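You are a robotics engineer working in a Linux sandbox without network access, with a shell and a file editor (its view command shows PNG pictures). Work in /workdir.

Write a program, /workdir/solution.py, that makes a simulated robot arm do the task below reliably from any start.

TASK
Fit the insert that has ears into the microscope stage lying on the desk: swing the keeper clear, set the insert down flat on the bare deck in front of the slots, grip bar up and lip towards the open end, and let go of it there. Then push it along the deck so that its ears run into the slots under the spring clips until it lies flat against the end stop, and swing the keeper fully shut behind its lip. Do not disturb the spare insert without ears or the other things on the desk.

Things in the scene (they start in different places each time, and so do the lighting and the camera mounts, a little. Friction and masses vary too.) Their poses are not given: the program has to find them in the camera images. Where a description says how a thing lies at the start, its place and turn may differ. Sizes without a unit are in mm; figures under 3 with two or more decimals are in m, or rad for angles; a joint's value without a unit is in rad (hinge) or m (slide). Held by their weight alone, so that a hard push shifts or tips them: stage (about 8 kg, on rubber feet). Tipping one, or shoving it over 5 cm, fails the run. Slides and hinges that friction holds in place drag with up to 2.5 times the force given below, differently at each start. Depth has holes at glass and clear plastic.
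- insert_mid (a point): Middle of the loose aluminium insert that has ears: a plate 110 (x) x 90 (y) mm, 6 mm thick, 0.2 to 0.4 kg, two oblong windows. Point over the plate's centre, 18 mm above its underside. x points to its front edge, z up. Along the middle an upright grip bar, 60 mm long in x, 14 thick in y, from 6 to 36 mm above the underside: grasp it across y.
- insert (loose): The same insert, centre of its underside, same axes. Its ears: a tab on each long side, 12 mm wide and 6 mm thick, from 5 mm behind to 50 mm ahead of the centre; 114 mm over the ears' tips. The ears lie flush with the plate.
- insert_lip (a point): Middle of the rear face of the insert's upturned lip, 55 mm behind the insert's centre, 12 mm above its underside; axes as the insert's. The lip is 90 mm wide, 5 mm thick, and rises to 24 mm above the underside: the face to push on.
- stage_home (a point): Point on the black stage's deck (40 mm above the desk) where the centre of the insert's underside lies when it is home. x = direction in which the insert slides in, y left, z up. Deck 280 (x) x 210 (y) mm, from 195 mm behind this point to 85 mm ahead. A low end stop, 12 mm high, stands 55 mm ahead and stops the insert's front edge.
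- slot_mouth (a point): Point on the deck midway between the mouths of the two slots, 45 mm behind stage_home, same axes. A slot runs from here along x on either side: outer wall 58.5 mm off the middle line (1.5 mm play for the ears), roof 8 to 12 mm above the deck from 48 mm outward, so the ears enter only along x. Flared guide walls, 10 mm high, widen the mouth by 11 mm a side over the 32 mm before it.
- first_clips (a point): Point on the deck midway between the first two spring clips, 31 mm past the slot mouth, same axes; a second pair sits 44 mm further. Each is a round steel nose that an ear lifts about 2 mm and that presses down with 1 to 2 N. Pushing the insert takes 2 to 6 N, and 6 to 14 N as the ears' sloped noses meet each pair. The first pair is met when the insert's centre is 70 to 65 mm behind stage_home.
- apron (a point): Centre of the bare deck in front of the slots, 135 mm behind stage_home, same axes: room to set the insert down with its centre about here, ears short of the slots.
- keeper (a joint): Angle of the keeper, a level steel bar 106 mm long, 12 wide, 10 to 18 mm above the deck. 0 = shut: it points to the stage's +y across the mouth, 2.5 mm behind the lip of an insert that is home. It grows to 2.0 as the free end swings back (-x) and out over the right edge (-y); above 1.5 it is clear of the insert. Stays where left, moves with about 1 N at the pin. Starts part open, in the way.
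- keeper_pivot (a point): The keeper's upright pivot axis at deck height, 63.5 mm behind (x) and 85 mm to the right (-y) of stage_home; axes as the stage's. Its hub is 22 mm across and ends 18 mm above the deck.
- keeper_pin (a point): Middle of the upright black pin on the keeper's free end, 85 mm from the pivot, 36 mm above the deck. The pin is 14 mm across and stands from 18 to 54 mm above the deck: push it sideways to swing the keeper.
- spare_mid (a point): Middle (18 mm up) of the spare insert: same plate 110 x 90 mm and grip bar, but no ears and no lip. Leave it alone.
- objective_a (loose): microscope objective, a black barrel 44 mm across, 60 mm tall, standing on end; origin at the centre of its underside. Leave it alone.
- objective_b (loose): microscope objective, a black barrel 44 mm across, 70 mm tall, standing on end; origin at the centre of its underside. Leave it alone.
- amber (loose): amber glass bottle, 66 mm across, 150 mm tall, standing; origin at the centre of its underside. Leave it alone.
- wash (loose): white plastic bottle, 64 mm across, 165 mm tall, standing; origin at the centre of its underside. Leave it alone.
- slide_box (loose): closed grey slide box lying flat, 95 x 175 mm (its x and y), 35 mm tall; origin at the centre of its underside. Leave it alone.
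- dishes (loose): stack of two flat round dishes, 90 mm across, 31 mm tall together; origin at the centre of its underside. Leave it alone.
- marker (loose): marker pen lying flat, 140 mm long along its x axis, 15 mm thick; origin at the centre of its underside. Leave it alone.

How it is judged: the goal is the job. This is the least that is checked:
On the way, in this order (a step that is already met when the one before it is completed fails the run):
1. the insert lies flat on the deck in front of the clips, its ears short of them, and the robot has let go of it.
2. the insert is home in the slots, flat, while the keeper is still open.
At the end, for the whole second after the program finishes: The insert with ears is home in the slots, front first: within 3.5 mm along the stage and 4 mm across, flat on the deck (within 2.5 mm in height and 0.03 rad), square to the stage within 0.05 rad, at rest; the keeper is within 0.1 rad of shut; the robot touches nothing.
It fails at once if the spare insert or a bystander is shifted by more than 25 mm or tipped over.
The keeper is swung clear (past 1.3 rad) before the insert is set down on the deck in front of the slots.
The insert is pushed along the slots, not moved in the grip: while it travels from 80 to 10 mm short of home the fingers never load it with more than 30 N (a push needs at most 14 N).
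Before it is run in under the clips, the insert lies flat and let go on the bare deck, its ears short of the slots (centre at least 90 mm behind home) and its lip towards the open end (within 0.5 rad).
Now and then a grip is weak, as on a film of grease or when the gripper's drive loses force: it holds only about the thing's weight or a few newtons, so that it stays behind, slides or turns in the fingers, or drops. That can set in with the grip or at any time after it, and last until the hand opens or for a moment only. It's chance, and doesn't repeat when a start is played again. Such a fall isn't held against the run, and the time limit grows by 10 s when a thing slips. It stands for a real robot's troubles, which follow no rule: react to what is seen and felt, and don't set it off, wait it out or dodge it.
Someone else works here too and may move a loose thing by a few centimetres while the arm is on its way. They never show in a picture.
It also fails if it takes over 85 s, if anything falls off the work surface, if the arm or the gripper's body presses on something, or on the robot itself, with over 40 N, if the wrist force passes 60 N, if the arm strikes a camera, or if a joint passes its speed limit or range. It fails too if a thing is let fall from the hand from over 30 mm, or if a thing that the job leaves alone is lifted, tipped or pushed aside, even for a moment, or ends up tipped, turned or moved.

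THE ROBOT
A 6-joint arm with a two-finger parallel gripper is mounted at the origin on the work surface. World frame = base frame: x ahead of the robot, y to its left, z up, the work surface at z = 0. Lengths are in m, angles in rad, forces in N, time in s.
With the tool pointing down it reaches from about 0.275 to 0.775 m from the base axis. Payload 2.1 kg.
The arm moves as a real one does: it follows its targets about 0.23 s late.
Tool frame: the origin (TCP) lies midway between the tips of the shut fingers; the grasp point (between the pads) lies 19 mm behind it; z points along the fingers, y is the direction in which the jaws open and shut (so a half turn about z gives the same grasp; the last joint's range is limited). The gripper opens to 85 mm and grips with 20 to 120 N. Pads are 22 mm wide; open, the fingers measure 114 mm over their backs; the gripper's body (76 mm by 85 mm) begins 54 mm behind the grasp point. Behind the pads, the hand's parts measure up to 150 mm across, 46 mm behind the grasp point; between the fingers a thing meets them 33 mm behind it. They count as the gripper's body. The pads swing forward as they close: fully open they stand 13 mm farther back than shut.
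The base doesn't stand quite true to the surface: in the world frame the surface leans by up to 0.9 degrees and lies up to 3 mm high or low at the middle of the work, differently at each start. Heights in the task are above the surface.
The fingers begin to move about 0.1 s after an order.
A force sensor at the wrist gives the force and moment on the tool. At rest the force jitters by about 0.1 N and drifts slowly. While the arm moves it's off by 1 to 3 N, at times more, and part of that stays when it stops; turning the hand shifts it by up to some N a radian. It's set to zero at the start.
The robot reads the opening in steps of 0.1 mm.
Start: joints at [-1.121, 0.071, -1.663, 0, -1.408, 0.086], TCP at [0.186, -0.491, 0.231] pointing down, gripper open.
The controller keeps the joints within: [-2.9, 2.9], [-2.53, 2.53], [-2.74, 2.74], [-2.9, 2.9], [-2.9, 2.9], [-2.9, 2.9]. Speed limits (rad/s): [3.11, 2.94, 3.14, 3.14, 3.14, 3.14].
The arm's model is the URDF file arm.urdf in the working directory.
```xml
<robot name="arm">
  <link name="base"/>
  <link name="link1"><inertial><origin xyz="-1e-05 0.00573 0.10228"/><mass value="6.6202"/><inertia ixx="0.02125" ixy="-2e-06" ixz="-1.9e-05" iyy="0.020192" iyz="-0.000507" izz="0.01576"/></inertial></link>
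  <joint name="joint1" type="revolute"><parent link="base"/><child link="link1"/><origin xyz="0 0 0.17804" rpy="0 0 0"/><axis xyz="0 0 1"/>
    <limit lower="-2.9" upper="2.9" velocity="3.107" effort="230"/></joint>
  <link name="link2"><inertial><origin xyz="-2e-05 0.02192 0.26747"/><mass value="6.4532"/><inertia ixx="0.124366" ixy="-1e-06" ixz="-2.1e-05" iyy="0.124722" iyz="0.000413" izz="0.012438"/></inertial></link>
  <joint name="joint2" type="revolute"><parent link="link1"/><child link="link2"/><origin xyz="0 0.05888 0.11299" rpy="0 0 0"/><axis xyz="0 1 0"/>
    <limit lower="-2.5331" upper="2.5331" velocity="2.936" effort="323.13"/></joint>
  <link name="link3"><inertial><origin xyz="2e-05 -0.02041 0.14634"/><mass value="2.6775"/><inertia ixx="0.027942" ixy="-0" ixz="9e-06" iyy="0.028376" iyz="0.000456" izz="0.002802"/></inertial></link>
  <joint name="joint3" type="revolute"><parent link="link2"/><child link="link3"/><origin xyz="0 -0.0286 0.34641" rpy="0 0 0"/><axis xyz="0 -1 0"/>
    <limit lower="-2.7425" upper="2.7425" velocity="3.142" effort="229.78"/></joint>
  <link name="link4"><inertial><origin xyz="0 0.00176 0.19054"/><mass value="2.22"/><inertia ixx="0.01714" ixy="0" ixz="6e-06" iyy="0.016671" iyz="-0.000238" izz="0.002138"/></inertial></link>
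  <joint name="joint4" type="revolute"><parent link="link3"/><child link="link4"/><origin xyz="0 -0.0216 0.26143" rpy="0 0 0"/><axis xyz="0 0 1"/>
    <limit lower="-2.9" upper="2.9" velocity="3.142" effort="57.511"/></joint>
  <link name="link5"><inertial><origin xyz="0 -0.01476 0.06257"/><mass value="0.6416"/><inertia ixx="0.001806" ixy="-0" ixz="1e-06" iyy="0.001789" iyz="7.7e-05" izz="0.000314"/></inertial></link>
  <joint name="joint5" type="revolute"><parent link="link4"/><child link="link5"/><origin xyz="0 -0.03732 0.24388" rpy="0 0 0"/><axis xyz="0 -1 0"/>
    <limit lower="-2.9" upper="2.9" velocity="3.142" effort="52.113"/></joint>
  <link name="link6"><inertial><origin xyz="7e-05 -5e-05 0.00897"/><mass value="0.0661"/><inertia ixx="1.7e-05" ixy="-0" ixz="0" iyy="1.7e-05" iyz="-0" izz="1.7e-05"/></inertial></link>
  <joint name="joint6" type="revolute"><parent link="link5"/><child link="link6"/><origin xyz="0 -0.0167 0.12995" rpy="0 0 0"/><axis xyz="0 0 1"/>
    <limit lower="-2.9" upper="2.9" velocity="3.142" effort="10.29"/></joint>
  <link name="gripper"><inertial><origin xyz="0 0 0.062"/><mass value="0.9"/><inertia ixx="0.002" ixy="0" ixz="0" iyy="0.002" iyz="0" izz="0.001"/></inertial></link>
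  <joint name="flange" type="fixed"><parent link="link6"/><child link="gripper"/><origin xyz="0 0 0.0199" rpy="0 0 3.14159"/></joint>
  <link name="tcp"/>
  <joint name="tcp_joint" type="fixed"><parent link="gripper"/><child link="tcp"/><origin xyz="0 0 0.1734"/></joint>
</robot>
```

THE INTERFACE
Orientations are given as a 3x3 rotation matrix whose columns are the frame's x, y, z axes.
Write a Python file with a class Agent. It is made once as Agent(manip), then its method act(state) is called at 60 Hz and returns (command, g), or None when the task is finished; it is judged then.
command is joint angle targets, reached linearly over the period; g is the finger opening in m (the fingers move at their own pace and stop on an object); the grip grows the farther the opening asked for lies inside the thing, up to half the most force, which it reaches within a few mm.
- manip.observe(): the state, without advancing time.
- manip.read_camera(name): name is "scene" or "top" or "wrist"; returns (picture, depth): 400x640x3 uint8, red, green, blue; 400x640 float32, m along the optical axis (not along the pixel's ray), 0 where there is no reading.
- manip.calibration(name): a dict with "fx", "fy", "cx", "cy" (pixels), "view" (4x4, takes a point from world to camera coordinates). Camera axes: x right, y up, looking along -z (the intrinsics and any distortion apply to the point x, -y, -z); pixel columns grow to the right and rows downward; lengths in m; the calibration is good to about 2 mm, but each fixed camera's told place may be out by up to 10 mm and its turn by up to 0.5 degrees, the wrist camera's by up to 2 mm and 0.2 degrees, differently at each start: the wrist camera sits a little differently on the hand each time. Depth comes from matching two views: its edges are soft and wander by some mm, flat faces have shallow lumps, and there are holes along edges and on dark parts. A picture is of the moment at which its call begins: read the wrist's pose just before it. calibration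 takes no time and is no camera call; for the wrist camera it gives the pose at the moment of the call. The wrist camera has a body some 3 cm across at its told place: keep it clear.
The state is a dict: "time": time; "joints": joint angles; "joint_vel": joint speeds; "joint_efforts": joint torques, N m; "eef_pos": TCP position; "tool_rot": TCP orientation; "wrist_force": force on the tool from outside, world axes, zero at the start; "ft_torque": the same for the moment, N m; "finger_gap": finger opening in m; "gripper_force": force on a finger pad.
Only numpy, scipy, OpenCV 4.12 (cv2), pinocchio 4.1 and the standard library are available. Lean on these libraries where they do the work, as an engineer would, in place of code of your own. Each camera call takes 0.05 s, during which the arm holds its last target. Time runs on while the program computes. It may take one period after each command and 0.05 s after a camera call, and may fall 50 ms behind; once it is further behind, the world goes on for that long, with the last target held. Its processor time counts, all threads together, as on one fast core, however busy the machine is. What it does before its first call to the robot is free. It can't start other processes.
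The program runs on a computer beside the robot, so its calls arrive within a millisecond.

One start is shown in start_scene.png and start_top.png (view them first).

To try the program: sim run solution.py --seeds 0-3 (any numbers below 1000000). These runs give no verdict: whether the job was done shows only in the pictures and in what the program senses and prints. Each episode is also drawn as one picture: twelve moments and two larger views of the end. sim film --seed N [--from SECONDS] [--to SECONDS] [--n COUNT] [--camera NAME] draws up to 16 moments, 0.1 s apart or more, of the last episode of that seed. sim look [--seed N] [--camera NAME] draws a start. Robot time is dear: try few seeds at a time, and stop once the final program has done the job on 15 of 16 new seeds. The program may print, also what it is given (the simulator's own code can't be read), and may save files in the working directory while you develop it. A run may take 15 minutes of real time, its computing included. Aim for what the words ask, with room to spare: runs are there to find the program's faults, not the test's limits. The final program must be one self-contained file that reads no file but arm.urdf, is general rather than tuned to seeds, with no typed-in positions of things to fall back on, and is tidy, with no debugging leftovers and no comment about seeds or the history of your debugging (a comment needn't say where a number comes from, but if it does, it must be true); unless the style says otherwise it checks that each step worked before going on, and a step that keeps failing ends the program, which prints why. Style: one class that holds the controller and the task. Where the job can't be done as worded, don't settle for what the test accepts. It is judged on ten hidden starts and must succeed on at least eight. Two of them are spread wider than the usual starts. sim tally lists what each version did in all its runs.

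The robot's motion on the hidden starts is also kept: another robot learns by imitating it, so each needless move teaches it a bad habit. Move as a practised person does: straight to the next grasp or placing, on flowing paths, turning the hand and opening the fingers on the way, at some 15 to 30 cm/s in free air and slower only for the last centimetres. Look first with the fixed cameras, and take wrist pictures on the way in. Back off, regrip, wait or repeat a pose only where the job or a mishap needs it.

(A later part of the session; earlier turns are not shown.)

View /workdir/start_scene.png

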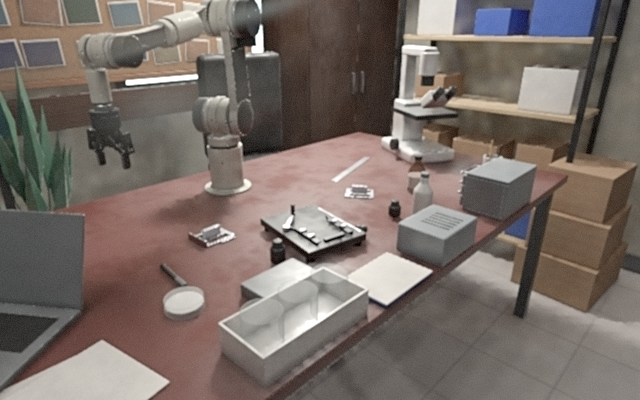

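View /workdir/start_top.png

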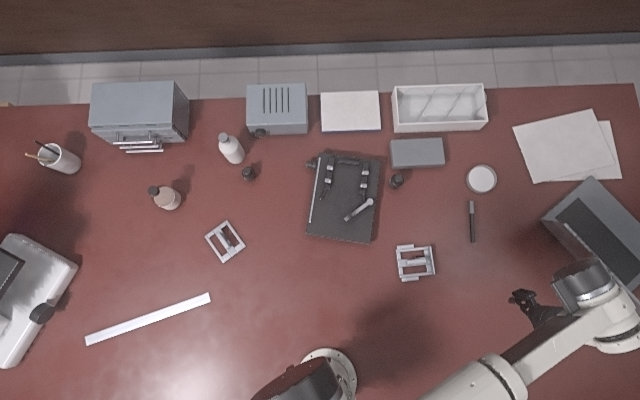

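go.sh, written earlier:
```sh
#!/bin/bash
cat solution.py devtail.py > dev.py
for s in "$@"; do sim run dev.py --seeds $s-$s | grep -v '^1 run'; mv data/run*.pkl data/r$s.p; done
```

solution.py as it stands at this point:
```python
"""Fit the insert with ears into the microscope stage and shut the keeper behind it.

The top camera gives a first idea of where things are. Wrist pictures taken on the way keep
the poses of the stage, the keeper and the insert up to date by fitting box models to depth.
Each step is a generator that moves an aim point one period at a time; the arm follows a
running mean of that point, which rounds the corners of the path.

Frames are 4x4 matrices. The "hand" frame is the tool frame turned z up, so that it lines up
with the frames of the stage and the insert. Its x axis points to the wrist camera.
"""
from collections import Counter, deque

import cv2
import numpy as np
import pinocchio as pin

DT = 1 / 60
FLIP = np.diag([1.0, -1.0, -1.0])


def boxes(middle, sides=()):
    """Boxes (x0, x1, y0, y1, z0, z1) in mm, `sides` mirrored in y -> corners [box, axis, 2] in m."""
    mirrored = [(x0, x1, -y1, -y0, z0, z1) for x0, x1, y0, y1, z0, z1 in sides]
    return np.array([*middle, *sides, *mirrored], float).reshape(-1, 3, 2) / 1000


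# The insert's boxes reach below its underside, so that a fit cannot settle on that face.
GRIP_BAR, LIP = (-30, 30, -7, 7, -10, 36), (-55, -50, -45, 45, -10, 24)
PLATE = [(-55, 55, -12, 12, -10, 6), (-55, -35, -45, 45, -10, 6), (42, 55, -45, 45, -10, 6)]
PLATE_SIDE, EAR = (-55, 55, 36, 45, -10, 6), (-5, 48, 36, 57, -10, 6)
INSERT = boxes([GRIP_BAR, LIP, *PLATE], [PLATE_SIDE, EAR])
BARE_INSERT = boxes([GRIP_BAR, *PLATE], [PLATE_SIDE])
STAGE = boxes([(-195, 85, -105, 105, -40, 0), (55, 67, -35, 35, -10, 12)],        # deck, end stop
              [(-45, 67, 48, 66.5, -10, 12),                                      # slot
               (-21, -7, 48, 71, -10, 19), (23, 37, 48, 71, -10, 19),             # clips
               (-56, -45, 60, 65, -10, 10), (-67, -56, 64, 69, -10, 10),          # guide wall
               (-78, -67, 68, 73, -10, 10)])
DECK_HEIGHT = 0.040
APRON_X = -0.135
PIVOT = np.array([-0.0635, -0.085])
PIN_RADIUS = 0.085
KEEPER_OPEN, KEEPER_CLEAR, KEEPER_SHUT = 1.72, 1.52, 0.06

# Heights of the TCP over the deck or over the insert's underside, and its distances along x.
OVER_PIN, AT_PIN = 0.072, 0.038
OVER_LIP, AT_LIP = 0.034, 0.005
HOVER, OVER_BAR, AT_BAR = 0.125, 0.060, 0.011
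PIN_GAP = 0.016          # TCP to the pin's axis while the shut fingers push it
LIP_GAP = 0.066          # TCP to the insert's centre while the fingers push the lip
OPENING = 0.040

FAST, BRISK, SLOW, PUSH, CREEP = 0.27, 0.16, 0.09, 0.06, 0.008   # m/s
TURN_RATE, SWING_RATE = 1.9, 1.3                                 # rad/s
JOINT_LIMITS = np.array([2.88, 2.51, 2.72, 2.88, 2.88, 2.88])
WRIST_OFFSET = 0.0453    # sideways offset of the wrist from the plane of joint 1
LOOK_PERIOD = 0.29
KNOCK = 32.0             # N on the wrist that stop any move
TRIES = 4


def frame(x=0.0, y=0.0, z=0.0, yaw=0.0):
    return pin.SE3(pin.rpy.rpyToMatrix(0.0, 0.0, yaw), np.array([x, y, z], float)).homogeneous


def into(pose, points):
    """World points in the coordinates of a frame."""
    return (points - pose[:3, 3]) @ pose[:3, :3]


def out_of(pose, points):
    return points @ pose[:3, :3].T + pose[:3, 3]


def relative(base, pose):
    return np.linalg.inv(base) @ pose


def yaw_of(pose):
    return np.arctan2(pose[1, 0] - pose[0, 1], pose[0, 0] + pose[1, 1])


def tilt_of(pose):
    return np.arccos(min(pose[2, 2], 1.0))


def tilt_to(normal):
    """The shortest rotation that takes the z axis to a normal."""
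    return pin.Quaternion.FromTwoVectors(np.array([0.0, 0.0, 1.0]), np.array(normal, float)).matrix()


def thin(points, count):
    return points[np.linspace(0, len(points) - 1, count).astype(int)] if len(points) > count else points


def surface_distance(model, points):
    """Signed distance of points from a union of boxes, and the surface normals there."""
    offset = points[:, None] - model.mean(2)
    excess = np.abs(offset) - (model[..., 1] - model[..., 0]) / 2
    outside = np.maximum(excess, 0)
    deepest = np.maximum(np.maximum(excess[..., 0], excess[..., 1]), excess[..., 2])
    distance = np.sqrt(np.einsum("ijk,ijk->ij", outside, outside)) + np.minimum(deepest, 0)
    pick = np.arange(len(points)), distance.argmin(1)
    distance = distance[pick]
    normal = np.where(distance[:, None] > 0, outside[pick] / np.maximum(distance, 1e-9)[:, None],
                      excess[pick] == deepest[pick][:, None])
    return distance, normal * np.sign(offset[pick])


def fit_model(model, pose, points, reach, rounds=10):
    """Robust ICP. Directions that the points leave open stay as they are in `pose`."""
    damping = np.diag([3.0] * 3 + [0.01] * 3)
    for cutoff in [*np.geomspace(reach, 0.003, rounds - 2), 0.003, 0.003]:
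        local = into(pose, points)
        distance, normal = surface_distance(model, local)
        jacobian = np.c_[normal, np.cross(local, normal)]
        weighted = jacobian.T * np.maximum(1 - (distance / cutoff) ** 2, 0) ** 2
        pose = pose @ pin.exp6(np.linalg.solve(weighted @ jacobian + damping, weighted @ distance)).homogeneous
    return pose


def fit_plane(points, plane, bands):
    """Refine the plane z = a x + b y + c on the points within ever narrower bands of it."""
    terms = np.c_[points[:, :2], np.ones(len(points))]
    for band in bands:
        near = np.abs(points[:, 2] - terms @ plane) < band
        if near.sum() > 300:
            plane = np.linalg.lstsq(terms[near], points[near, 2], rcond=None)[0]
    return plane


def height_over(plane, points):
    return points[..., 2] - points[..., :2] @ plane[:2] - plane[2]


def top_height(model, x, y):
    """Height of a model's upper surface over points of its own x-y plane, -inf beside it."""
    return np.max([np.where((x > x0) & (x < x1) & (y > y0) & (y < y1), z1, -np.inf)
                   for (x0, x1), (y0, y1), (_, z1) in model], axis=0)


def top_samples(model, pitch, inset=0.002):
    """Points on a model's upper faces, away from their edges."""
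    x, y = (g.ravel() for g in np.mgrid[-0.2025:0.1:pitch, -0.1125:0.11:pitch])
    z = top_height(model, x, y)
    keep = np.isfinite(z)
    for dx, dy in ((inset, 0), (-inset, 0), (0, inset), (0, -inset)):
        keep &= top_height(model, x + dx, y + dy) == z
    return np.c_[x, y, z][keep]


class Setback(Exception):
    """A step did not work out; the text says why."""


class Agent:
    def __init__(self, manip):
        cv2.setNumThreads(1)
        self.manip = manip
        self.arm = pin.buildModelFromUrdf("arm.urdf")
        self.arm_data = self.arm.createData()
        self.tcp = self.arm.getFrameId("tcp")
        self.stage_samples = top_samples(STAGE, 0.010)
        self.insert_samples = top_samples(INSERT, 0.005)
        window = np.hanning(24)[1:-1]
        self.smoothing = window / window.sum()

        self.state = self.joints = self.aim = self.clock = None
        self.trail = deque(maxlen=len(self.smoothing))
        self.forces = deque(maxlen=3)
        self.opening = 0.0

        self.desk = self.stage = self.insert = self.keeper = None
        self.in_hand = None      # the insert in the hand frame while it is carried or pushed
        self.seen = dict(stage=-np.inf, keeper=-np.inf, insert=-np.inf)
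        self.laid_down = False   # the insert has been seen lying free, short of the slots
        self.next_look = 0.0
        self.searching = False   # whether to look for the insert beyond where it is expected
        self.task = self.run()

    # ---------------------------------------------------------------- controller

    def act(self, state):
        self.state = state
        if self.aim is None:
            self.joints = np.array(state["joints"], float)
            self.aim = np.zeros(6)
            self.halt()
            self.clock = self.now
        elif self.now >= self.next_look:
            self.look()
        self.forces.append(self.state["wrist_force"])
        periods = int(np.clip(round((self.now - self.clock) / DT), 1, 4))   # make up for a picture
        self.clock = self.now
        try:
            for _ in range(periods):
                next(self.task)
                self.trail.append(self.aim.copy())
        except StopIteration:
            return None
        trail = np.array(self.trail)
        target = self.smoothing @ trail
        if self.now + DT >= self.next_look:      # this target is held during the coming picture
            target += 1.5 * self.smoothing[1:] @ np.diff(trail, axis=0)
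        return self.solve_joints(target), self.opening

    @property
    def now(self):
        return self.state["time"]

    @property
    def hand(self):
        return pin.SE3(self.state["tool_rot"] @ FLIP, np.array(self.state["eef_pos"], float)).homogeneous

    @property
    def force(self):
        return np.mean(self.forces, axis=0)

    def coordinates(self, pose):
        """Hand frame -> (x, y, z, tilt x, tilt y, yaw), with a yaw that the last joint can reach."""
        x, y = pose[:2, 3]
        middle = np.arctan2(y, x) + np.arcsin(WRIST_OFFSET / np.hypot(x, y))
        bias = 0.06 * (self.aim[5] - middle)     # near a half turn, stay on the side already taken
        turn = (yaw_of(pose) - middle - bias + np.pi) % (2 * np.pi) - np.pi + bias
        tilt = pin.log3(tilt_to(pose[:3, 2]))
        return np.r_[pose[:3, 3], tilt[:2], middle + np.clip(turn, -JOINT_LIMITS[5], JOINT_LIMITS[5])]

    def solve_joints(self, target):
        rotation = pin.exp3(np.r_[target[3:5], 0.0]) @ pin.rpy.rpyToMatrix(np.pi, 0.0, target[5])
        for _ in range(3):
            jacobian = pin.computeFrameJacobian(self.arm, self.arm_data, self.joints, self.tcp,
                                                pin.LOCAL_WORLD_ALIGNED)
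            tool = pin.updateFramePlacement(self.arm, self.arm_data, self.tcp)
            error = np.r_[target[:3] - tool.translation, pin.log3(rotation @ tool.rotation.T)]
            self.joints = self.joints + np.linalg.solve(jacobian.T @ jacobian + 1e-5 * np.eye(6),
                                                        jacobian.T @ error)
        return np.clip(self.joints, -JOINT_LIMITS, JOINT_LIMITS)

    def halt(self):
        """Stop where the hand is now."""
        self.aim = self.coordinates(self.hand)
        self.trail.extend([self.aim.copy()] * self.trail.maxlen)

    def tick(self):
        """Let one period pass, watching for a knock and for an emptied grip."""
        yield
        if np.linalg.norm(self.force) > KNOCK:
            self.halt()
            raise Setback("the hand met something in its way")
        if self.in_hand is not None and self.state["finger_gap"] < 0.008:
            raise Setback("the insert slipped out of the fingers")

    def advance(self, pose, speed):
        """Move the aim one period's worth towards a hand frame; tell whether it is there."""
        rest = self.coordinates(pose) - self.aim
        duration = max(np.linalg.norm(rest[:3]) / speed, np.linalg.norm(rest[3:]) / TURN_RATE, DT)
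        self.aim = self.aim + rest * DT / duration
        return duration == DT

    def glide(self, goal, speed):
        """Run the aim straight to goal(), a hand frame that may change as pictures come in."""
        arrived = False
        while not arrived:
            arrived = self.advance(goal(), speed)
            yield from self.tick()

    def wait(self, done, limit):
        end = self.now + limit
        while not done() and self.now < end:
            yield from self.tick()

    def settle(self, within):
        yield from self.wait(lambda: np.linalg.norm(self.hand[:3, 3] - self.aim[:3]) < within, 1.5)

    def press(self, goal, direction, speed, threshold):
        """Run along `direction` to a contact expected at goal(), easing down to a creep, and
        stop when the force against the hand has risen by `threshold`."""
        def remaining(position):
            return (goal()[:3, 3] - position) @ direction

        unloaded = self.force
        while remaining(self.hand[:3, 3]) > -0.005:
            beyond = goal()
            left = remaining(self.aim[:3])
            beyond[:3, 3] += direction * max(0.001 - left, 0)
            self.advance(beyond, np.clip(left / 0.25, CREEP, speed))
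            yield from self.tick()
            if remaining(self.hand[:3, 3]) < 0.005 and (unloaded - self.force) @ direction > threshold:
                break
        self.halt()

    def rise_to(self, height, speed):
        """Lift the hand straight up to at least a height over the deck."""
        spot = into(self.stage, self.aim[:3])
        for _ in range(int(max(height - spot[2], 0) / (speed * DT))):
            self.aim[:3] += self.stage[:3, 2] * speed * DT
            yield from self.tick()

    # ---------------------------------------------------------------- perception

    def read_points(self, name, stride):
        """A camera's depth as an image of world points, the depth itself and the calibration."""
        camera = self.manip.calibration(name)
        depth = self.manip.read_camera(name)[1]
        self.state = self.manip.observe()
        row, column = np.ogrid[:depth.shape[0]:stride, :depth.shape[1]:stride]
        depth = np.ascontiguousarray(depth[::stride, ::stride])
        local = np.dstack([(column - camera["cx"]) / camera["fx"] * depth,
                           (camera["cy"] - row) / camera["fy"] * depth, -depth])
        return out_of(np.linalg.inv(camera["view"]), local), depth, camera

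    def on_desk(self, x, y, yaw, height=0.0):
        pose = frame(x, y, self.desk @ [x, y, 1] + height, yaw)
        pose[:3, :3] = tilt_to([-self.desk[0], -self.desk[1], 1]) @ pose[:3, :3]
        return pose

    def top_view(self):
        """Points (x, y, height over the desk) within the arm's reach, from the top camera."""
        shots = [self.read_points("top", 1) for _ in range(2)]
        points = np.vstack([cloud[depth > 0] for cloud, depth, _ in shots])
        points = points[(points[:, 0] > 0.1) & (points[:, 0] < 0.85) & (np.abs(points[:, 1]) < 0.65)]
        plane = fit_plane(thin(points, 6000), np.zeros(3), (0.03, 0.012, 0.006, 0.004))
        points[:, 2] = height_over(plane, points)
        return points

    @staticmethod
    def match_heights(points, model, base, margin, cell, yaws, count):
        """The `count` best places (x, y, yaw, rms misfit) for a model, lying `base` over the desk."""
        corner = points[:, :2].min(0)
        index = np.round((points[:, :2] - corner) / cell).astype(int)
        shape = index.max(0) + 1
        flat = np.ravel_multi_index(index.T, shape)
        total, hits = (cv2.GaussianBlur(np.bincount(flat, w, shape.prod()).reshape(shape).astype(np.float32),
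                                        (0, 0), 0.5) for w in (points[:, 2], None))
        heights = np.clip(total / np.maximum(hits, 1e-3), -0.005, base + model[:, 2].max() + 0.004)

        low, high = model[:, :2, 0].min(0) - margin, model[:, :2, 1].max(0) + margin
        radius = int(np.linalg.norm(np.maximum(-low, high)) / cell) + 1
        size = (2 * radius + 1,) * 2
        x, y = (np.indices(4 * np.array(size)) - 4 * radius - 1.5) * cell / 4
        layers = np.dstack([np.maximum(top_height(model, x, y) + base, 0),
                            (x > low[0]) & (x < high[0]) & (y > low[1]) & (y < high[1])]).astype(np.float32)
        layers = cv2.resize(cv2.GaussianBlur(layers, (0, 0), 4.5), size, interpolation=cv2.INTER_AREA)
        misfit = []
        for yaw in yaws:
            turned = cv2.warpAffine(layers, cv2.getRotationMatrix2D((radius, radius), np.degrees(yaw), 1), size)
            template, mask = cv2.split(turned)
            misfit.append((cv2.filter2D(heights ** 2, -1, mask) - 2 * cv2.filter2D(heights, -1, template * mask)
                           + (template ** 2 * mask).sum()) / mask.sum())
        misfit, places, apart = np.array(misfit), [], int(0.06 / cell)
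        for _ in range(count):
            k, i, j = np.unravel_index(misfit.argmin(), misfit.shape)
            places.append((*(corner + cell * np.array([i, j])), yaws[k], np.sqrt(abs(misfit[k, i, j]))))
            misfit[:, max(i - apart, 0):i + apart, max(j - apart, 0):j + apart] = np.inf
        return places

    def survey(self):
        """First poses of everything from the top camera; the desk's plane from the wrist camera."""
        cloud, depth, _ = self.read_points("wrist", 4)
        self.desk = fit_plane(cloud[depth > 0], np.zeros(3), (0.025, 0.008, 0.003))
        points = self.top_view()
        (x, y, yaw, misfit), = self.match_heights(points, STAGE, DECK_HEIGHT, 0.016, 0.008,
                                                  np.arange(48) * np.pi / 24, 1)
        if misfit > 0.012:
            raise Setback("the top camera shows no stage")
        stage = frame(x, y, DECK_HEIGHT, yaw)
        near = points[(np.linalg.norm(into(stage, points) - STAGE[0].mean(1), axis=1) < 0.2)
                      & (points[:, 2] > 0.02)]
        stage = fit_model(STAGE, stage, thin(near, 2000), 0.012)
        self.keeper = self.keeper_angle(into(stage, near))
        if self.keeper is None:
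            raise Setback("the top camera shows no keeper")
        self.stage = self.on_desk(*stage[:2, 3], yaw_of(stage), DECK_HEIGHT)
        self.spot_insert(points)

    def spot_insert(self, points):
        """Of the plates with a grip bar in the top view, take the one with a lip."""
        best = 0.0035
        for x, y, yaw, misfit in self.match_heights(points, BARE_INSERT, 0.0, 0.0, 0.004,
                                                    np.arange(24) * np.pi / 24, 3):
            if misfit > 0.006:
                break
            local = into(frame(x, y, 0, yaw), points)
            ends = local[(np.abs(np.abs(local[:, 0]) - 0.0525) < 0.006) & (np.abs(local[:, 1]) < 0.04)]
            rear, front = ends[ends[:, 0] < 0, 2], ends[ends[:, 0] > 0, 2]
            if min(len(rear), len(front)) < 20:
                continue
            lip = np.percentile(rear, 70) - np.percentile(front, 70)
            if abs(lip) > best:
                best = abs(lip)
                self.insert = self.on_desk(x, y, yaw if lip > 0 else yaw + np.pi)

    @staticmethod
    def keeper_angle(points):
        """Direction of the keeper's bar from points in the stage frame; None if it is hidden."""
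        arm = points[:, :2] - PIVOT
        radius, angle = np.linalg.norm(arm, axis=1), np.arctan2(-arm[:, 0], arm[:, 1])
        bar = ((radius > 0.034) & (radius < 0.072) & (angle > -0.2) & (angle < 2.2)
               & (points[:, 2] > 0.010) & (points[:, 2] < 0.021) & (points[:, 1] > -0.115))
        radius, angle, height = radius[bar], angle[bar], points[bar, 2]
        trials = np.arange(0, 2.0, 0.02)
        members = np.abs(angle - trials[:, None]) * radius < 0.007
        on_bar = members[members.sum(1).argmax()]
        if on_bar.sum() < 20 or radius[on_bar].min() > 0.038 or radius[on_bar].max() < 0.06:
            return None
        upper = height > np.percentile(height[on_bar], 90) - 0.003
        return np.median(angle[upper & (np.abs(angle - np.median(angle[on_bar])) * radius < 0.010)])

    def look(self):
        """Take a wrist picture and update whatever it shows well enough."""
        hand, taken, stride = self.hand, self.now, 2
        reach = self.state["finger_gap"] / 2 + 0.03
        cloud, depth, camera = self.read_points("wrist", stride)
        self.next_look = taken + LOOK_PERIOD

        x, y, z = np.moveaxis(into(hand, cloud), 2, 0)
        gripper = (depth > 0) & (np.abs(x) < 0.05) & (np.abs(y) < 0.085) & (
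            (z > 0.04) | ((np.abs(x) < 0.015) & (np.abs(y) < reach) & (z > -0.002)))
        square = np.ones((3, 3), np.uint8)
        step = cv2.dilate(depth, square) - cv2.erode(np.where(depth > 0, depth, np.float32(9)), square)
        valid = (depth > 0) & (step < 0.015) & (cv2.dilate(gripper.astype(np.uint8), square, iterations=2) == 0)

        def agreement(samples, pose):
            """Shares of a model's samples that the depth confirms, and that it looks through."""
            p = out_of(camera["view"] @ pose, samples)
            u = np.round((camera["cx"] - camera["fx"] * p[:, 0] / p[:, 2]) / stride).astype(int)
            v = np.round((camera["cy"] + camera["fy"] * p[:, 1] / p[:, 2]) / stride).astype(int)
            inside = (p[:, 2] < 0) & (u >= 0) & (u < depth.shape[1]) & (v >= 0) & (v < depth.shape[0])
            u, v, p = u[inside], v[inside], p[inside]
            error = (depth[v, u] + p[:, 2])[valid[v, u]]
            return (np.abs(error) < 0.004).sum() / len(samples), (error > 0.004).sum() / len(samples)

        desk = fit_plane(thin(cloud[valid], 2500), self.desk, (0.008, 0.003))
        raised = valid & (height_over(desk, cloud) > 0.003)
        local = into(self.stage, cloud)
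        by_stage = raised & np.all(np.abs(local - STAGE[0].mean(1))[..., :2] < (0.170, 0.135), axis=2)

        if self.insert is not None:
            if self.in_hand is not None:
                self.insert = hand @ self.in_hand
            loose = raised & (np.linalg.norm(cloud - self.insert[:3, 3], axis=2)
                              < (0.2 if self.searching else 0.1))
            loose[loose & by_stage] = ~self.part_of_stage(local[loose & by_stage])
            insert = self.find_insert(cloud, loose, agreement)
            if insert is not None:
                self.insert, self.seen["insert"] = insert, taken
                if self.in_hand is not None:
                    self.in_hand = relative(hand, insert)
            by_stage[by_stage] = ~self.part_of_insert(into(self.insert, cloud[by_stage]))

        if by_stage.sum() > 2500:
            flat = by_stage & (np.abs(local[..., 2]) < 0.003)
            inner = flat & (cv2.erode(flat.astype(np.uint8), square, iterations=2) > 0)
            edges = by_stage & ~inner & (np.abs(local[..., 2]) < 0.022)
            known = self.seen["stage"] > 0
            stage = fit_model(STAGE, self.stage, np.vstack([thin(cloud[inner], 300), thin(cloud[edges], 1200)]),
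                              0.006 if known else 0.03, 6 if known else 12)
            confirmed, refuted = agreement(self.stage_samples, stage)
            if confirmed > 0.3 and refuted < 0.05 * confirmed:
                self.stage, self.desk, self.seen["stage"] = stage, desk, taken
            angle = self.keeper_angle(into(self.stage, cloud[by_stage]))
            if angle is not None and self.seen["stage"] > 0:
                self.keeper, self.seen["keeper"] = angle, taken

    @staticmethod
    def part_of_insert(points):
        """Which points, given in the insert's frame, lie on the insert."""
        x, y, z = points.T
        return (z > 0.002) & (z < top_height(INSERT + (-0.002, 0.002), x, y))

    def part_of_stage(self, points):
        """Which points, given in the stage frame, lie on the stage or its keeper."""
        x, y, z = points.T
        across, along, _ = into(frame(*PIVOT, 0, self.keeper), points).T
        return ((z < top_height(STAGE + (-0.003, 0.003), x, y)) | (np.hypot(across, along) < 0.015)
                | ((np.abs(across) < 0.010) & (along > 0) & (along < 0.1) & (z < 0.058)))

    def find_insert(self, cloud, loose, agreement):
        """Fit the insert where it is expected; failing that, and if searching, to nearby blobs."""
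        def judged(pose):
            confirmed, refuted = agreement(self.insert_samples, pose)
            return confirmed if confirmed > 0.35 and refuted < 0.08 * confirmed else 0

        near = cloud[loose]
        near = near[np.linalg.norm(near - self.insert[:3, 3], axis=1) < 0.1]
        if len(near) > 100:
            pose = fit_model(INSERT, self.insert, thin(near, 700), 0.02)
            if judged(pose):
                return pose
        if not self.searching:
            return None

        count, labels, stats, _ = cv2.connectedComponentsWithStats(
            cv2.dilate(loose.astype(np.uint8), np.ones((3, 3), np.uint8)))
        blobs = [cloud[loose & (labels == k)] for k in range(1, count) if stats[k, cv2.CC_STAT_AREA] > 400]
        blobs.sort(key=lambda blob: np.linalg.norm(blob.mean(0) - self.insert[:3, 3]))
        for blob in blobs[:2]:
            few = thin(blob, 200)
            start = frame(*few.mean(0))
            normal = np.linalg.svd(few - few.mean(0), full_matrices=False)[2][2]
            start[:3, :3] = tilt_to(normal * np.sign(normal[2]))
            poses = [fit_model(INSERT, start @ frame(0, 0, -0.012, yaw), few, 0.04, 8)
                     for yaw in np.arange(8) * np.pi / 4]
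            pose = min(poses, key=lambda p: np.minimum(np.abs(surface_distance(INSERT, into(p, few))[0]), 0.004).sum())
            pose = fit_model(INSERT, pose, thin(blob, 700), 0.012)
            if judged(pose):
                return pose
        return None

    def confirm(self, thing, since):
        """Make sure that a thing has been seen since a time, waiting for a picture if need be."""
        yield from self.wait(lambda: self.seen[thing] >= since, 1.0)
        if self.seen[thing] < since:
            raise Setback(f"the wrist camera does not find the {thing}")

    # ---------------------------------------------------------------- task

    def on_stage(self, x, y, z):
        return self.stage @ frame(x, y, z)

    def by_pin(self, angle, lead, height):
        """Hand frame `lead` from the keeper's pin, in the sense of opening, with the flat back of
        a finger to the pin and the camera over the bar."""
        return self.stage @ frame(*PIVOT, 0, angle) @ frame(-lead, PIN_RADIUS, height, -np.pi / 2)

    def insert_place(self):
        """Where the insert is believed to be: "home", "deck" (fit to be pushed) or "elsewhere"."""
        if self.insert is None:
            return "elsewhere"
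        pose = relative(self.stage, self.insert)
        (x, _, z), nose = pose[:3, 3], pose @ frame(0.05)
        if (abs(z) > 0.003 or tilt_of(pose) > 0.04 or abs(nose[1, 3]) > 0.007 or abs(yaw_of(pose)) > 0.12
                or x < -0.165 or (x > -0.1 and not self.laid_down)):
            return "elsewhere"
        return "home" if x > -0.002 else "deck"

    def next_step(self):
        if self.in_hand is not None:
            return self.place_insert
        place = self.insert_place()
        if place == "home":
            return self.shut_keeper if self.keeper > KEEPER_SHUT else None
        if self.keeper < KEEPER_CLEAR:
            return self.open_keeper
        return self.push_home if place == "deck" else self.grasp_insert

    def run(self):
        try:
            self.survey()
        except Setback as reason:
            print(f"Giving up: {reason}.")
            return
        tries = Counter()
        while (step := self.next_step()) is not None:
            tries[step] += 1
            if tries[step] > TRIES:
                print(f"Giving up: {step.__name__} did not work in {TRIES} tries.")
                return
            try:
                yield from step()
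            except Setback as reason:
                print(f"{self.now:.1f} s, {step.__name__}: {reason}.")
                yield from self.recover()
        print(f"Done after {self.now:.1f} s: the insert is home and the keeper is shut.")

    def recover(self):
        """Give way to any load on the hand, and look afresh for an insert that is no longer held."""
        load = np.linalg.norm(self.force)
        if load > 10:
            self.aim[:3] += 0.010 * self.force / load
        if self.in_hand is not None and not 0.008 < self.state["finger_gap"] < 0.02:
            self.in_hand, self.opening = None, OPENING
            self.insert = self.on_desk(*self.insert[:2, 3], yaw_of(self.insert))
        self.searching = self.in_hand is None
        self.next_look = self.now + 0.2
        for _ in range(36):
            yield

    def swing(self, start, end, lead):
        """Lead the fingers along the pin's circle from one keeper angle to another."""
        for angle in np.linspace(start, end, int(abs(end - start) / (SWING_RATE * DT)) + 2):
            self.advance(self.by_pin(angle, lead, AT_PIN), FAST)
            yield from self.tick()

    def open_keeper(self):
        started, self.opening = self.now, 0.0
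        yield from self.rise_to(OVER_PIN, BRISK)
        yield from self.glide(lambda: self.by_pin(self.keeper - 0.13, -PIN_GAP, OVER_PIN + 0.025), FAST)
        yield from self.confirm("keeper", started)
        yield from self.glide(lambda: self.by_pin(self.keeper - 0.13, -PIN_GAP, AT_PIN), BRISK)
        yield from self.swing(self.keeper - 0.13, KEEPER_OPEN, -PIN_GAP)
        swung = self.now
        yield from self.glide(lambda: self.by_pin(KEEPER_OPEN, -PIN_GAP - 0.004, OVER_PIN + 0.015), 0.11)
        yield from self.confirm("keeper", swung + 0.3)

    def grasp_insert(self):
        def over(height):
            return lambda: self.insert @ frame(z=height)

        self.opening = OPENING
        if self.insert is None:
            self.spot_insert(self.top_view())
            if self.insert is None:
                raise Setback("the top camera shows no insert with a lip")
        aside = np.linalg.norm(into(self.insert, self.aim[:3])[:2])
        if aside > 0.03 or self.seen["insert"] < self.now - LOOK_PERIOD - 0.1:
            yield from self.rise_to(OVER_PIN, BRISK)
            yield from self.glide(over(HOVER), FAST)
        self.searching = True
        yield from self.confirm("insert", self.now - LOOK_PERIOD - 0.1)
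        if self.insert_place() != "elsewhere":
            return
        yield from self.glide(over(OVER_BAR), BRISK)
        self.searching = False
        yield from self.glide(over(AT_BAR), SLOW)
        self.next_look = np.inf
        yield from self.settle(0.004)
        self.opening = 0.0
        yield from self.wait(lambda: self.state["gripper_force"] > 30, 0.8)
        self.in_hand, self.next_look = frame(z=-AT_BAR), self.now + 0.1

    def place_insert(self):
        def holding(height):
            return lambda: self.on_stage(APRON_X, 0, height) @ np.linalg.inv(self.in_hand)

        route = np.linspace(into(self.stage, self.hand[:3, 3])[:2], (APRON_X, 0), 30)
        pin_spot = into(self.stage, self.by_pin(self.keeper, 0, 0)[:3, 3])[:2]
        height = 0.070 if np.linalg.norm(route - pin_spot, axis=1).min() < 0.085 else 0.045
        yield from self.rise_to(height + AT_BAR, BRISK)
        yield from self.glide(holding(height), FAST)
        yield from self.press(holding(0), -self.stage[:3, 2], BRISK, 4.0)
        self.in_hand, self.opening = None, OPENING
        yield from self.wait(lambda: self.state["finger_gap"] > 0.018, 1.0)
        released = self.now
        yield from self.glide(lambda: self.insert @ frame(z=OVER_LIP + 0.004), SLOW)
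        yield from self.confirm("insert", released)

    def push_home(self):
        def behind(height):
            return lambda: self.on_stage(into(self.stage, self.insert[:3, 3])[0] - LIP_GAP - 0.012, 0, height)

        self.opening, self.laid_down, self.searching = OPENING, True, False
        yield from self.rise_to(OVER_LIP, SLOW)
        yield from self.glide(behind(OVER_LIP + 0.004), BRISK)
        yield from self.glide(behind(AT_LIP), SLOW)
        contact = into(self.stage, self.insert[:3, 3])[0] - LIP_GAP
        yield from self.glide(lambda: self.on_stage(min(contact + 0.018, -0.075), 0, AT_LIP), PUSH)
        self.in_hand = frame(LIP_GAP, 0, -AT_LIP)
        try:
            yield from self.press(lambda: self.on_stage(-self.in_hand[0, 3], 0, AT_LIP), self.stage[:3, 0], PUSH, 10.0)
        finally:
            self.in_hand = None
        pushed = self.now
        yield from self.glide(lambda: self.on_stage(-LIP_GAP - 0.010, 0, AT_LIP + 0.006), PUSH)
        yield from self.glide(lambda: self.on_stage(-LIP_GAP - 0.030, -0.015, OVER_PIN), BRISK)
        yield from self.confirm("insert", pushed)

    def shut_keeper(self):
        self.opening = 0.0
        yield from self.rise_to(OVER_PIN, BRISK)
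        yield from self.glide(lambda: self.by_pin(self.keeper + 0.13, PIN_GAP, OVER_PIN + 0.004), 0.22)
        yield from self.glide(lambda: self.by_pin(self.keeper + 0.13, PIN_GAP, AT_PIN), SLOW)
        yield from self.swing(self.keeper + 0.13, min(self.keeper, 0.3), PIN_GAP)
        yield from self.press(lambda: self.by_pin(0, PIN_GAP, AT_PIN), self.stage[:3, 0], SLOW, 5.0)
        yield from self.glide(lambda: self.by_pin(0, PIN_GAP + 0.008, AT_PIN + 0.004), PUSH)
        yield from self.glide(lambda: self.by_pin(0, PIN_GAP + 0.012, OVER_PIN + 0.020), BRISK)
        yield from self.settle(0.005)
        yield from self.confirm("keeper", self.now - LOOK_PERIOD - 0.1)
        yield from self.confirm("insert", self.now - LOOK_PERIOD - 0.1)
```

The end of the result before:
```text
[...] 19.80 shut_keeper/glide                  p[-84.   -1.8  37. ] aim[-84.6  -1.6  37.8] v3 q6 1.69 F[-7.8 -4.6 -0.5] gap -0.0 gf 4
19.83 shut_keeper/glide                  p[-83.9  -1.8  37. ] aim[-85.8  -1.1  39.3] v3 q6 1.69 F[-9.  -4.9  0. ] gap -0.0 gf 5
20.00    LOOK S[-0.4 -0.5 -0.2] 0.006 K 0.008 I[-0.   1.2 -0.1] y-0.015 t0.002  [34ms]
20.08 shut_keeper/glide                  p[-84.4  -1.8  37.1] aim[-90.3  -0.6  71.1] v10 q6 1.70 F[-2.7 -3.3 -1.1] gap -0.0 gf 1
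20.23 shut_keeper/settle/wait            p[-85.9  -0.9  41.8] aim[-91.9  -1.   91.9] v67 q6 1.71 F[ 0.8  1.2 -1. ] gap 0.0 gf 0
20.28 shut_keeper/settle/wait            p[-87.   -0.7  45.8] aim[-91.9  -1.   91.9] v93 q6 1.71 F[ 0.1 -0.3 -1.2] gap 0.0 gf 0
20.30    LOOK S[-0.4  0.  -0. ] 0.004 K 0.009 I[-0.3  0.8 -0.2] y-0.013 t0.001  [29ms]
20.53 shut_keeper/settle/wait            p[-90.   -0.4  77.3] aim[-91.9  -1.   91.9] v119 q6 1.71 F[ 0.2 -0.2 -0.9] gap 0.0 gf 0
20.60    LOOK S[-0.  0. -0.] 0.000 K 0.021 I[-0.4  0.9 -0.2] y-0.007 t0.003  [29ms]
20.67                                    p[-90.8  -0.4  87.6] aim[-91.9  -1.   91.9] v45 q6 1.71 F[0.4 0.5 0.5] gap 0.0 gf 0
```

```bash
cd /workdir; cat > ed.py <<'E'
s=open('solution.py').read()
def rep(a,b):
    global s
    assert s.count(a)==1,a
    s=s.replace(a,b)
def between(a,b,new):
    global s
    i=s.index(a); j=s.index(b,i) if b else len(s)
    s=s[:i]+new+s[j:]
def save(): open('solution.py','w').write(s)
E
python - <<'E'
from ed import *
rep("PIN_GAP = 0.016 ","PIN_GAP = 0.020 ")
rep("= 1.72, 1.52","= 1.79, 1.52")
rep("0.072, 0.038","0.072, 0.040")
rep("x > -0.002 else","x > -0.0025 else")
rep("""            if angle is not None and self.seen["stage"] > 0:
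""","""            eye = into(self.stage, np.linalg.inv(camera["view"])[:3, 3])
            if angle is not None and self.seen["stage"] > 0 and np.linalg.norm(eye[:2] - PIVOT) < 0.8 * eye[2]:
""")
rep("remaining(self.hand[:3, 3]) < 0.005 and","remaining(self.hand[:3, 3]) < 0.006 and")
save()
E
./go.sh 1 3 4 8 9 11
```

```text
seed 1: ran (20.36 s, 0.34 s of it while the program computed)
  peaks (forces smoothed over 0.04 s; joint_speed as a share of its limit): {'wrist_N': 17.28, 'joint_speed': 0.54}
  printed:
    Done after 19.1 s: the insert is home and the keeper is shut.
seed 1 drawn, picture: /workdir/pics/film_17_1.png
seed 3: ran (24.93 s, 0.32 s of it while the program computed)
  peaks (forces smoothed over 0.04 s; joint_speed as a share of its limit): {'wrist_N': 17.47, 'joint_speed': 0.59}; upsets: ['insert was moved 25 mm at 1.0 s']
  printed:
    7.8 s, place_insert: the insert slipped out of the fingers.
    Done after 23.6 s: the insert is home and the keeper is shut.
seed 3 drawn, picture: /workdir/pics/film_18_3.png
seed 4: ran (22.74 s, 0.36 s of it while the program computed)
  peaks (forces smoothed over 0.04 s; joint_speed as a share of its limit): {'wrist_N': 16.08, 'joint_speed': 0.49}
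  printed:
    Done after 21.4 s: the insert is home and the keeper is shut.
seed 4 drawn, picture: /workdir/pics/film_19_4.png
seed 8: ran (21.22 s, 0.32 s of it while the program computed)
  peaks (forces smoothed over 0.04 s; joint_speed as a share of its limit): {'wrist_N': 20.09, 'joint_speed': 0.49}; upsets: ['insert was moved 16 mm at 5.3 s']
  printed:
    Done after 19.9 s: the insert is home and the keeper is shut.
seed 8 drawn, picture: /workdir/pics/film_20_8.png
seed 9: ran (22.12 s, 0.3 s of it while the program computed)
  peaks (forces smoothed over 0.04 s; joint_speed as a share of its limit): {'wrist_N': 18.31, 'joint_speed': 0.78}; upsets: ['insert was moved 22 mm at 5.9 s']
  printed:
    Done after 20.8 s: the insert is home and the keeper is shut.
seed 9 drawn, picture: /workdir/pics/film_21_9.png
seed 11: ran (21.62 s, 0.47 s of it while the program computed)
  peaks (forces smoothed over 0.04 s; joint_speed as a share of its limit): {'wrist_N': 16.76, 'joint_speed': 0.8}
  printed:
    Done after 20.3 s: the insert is home and the keeper is shut.
seed 11 drawn, picture: /workdir/pics/film_22_11.png
```

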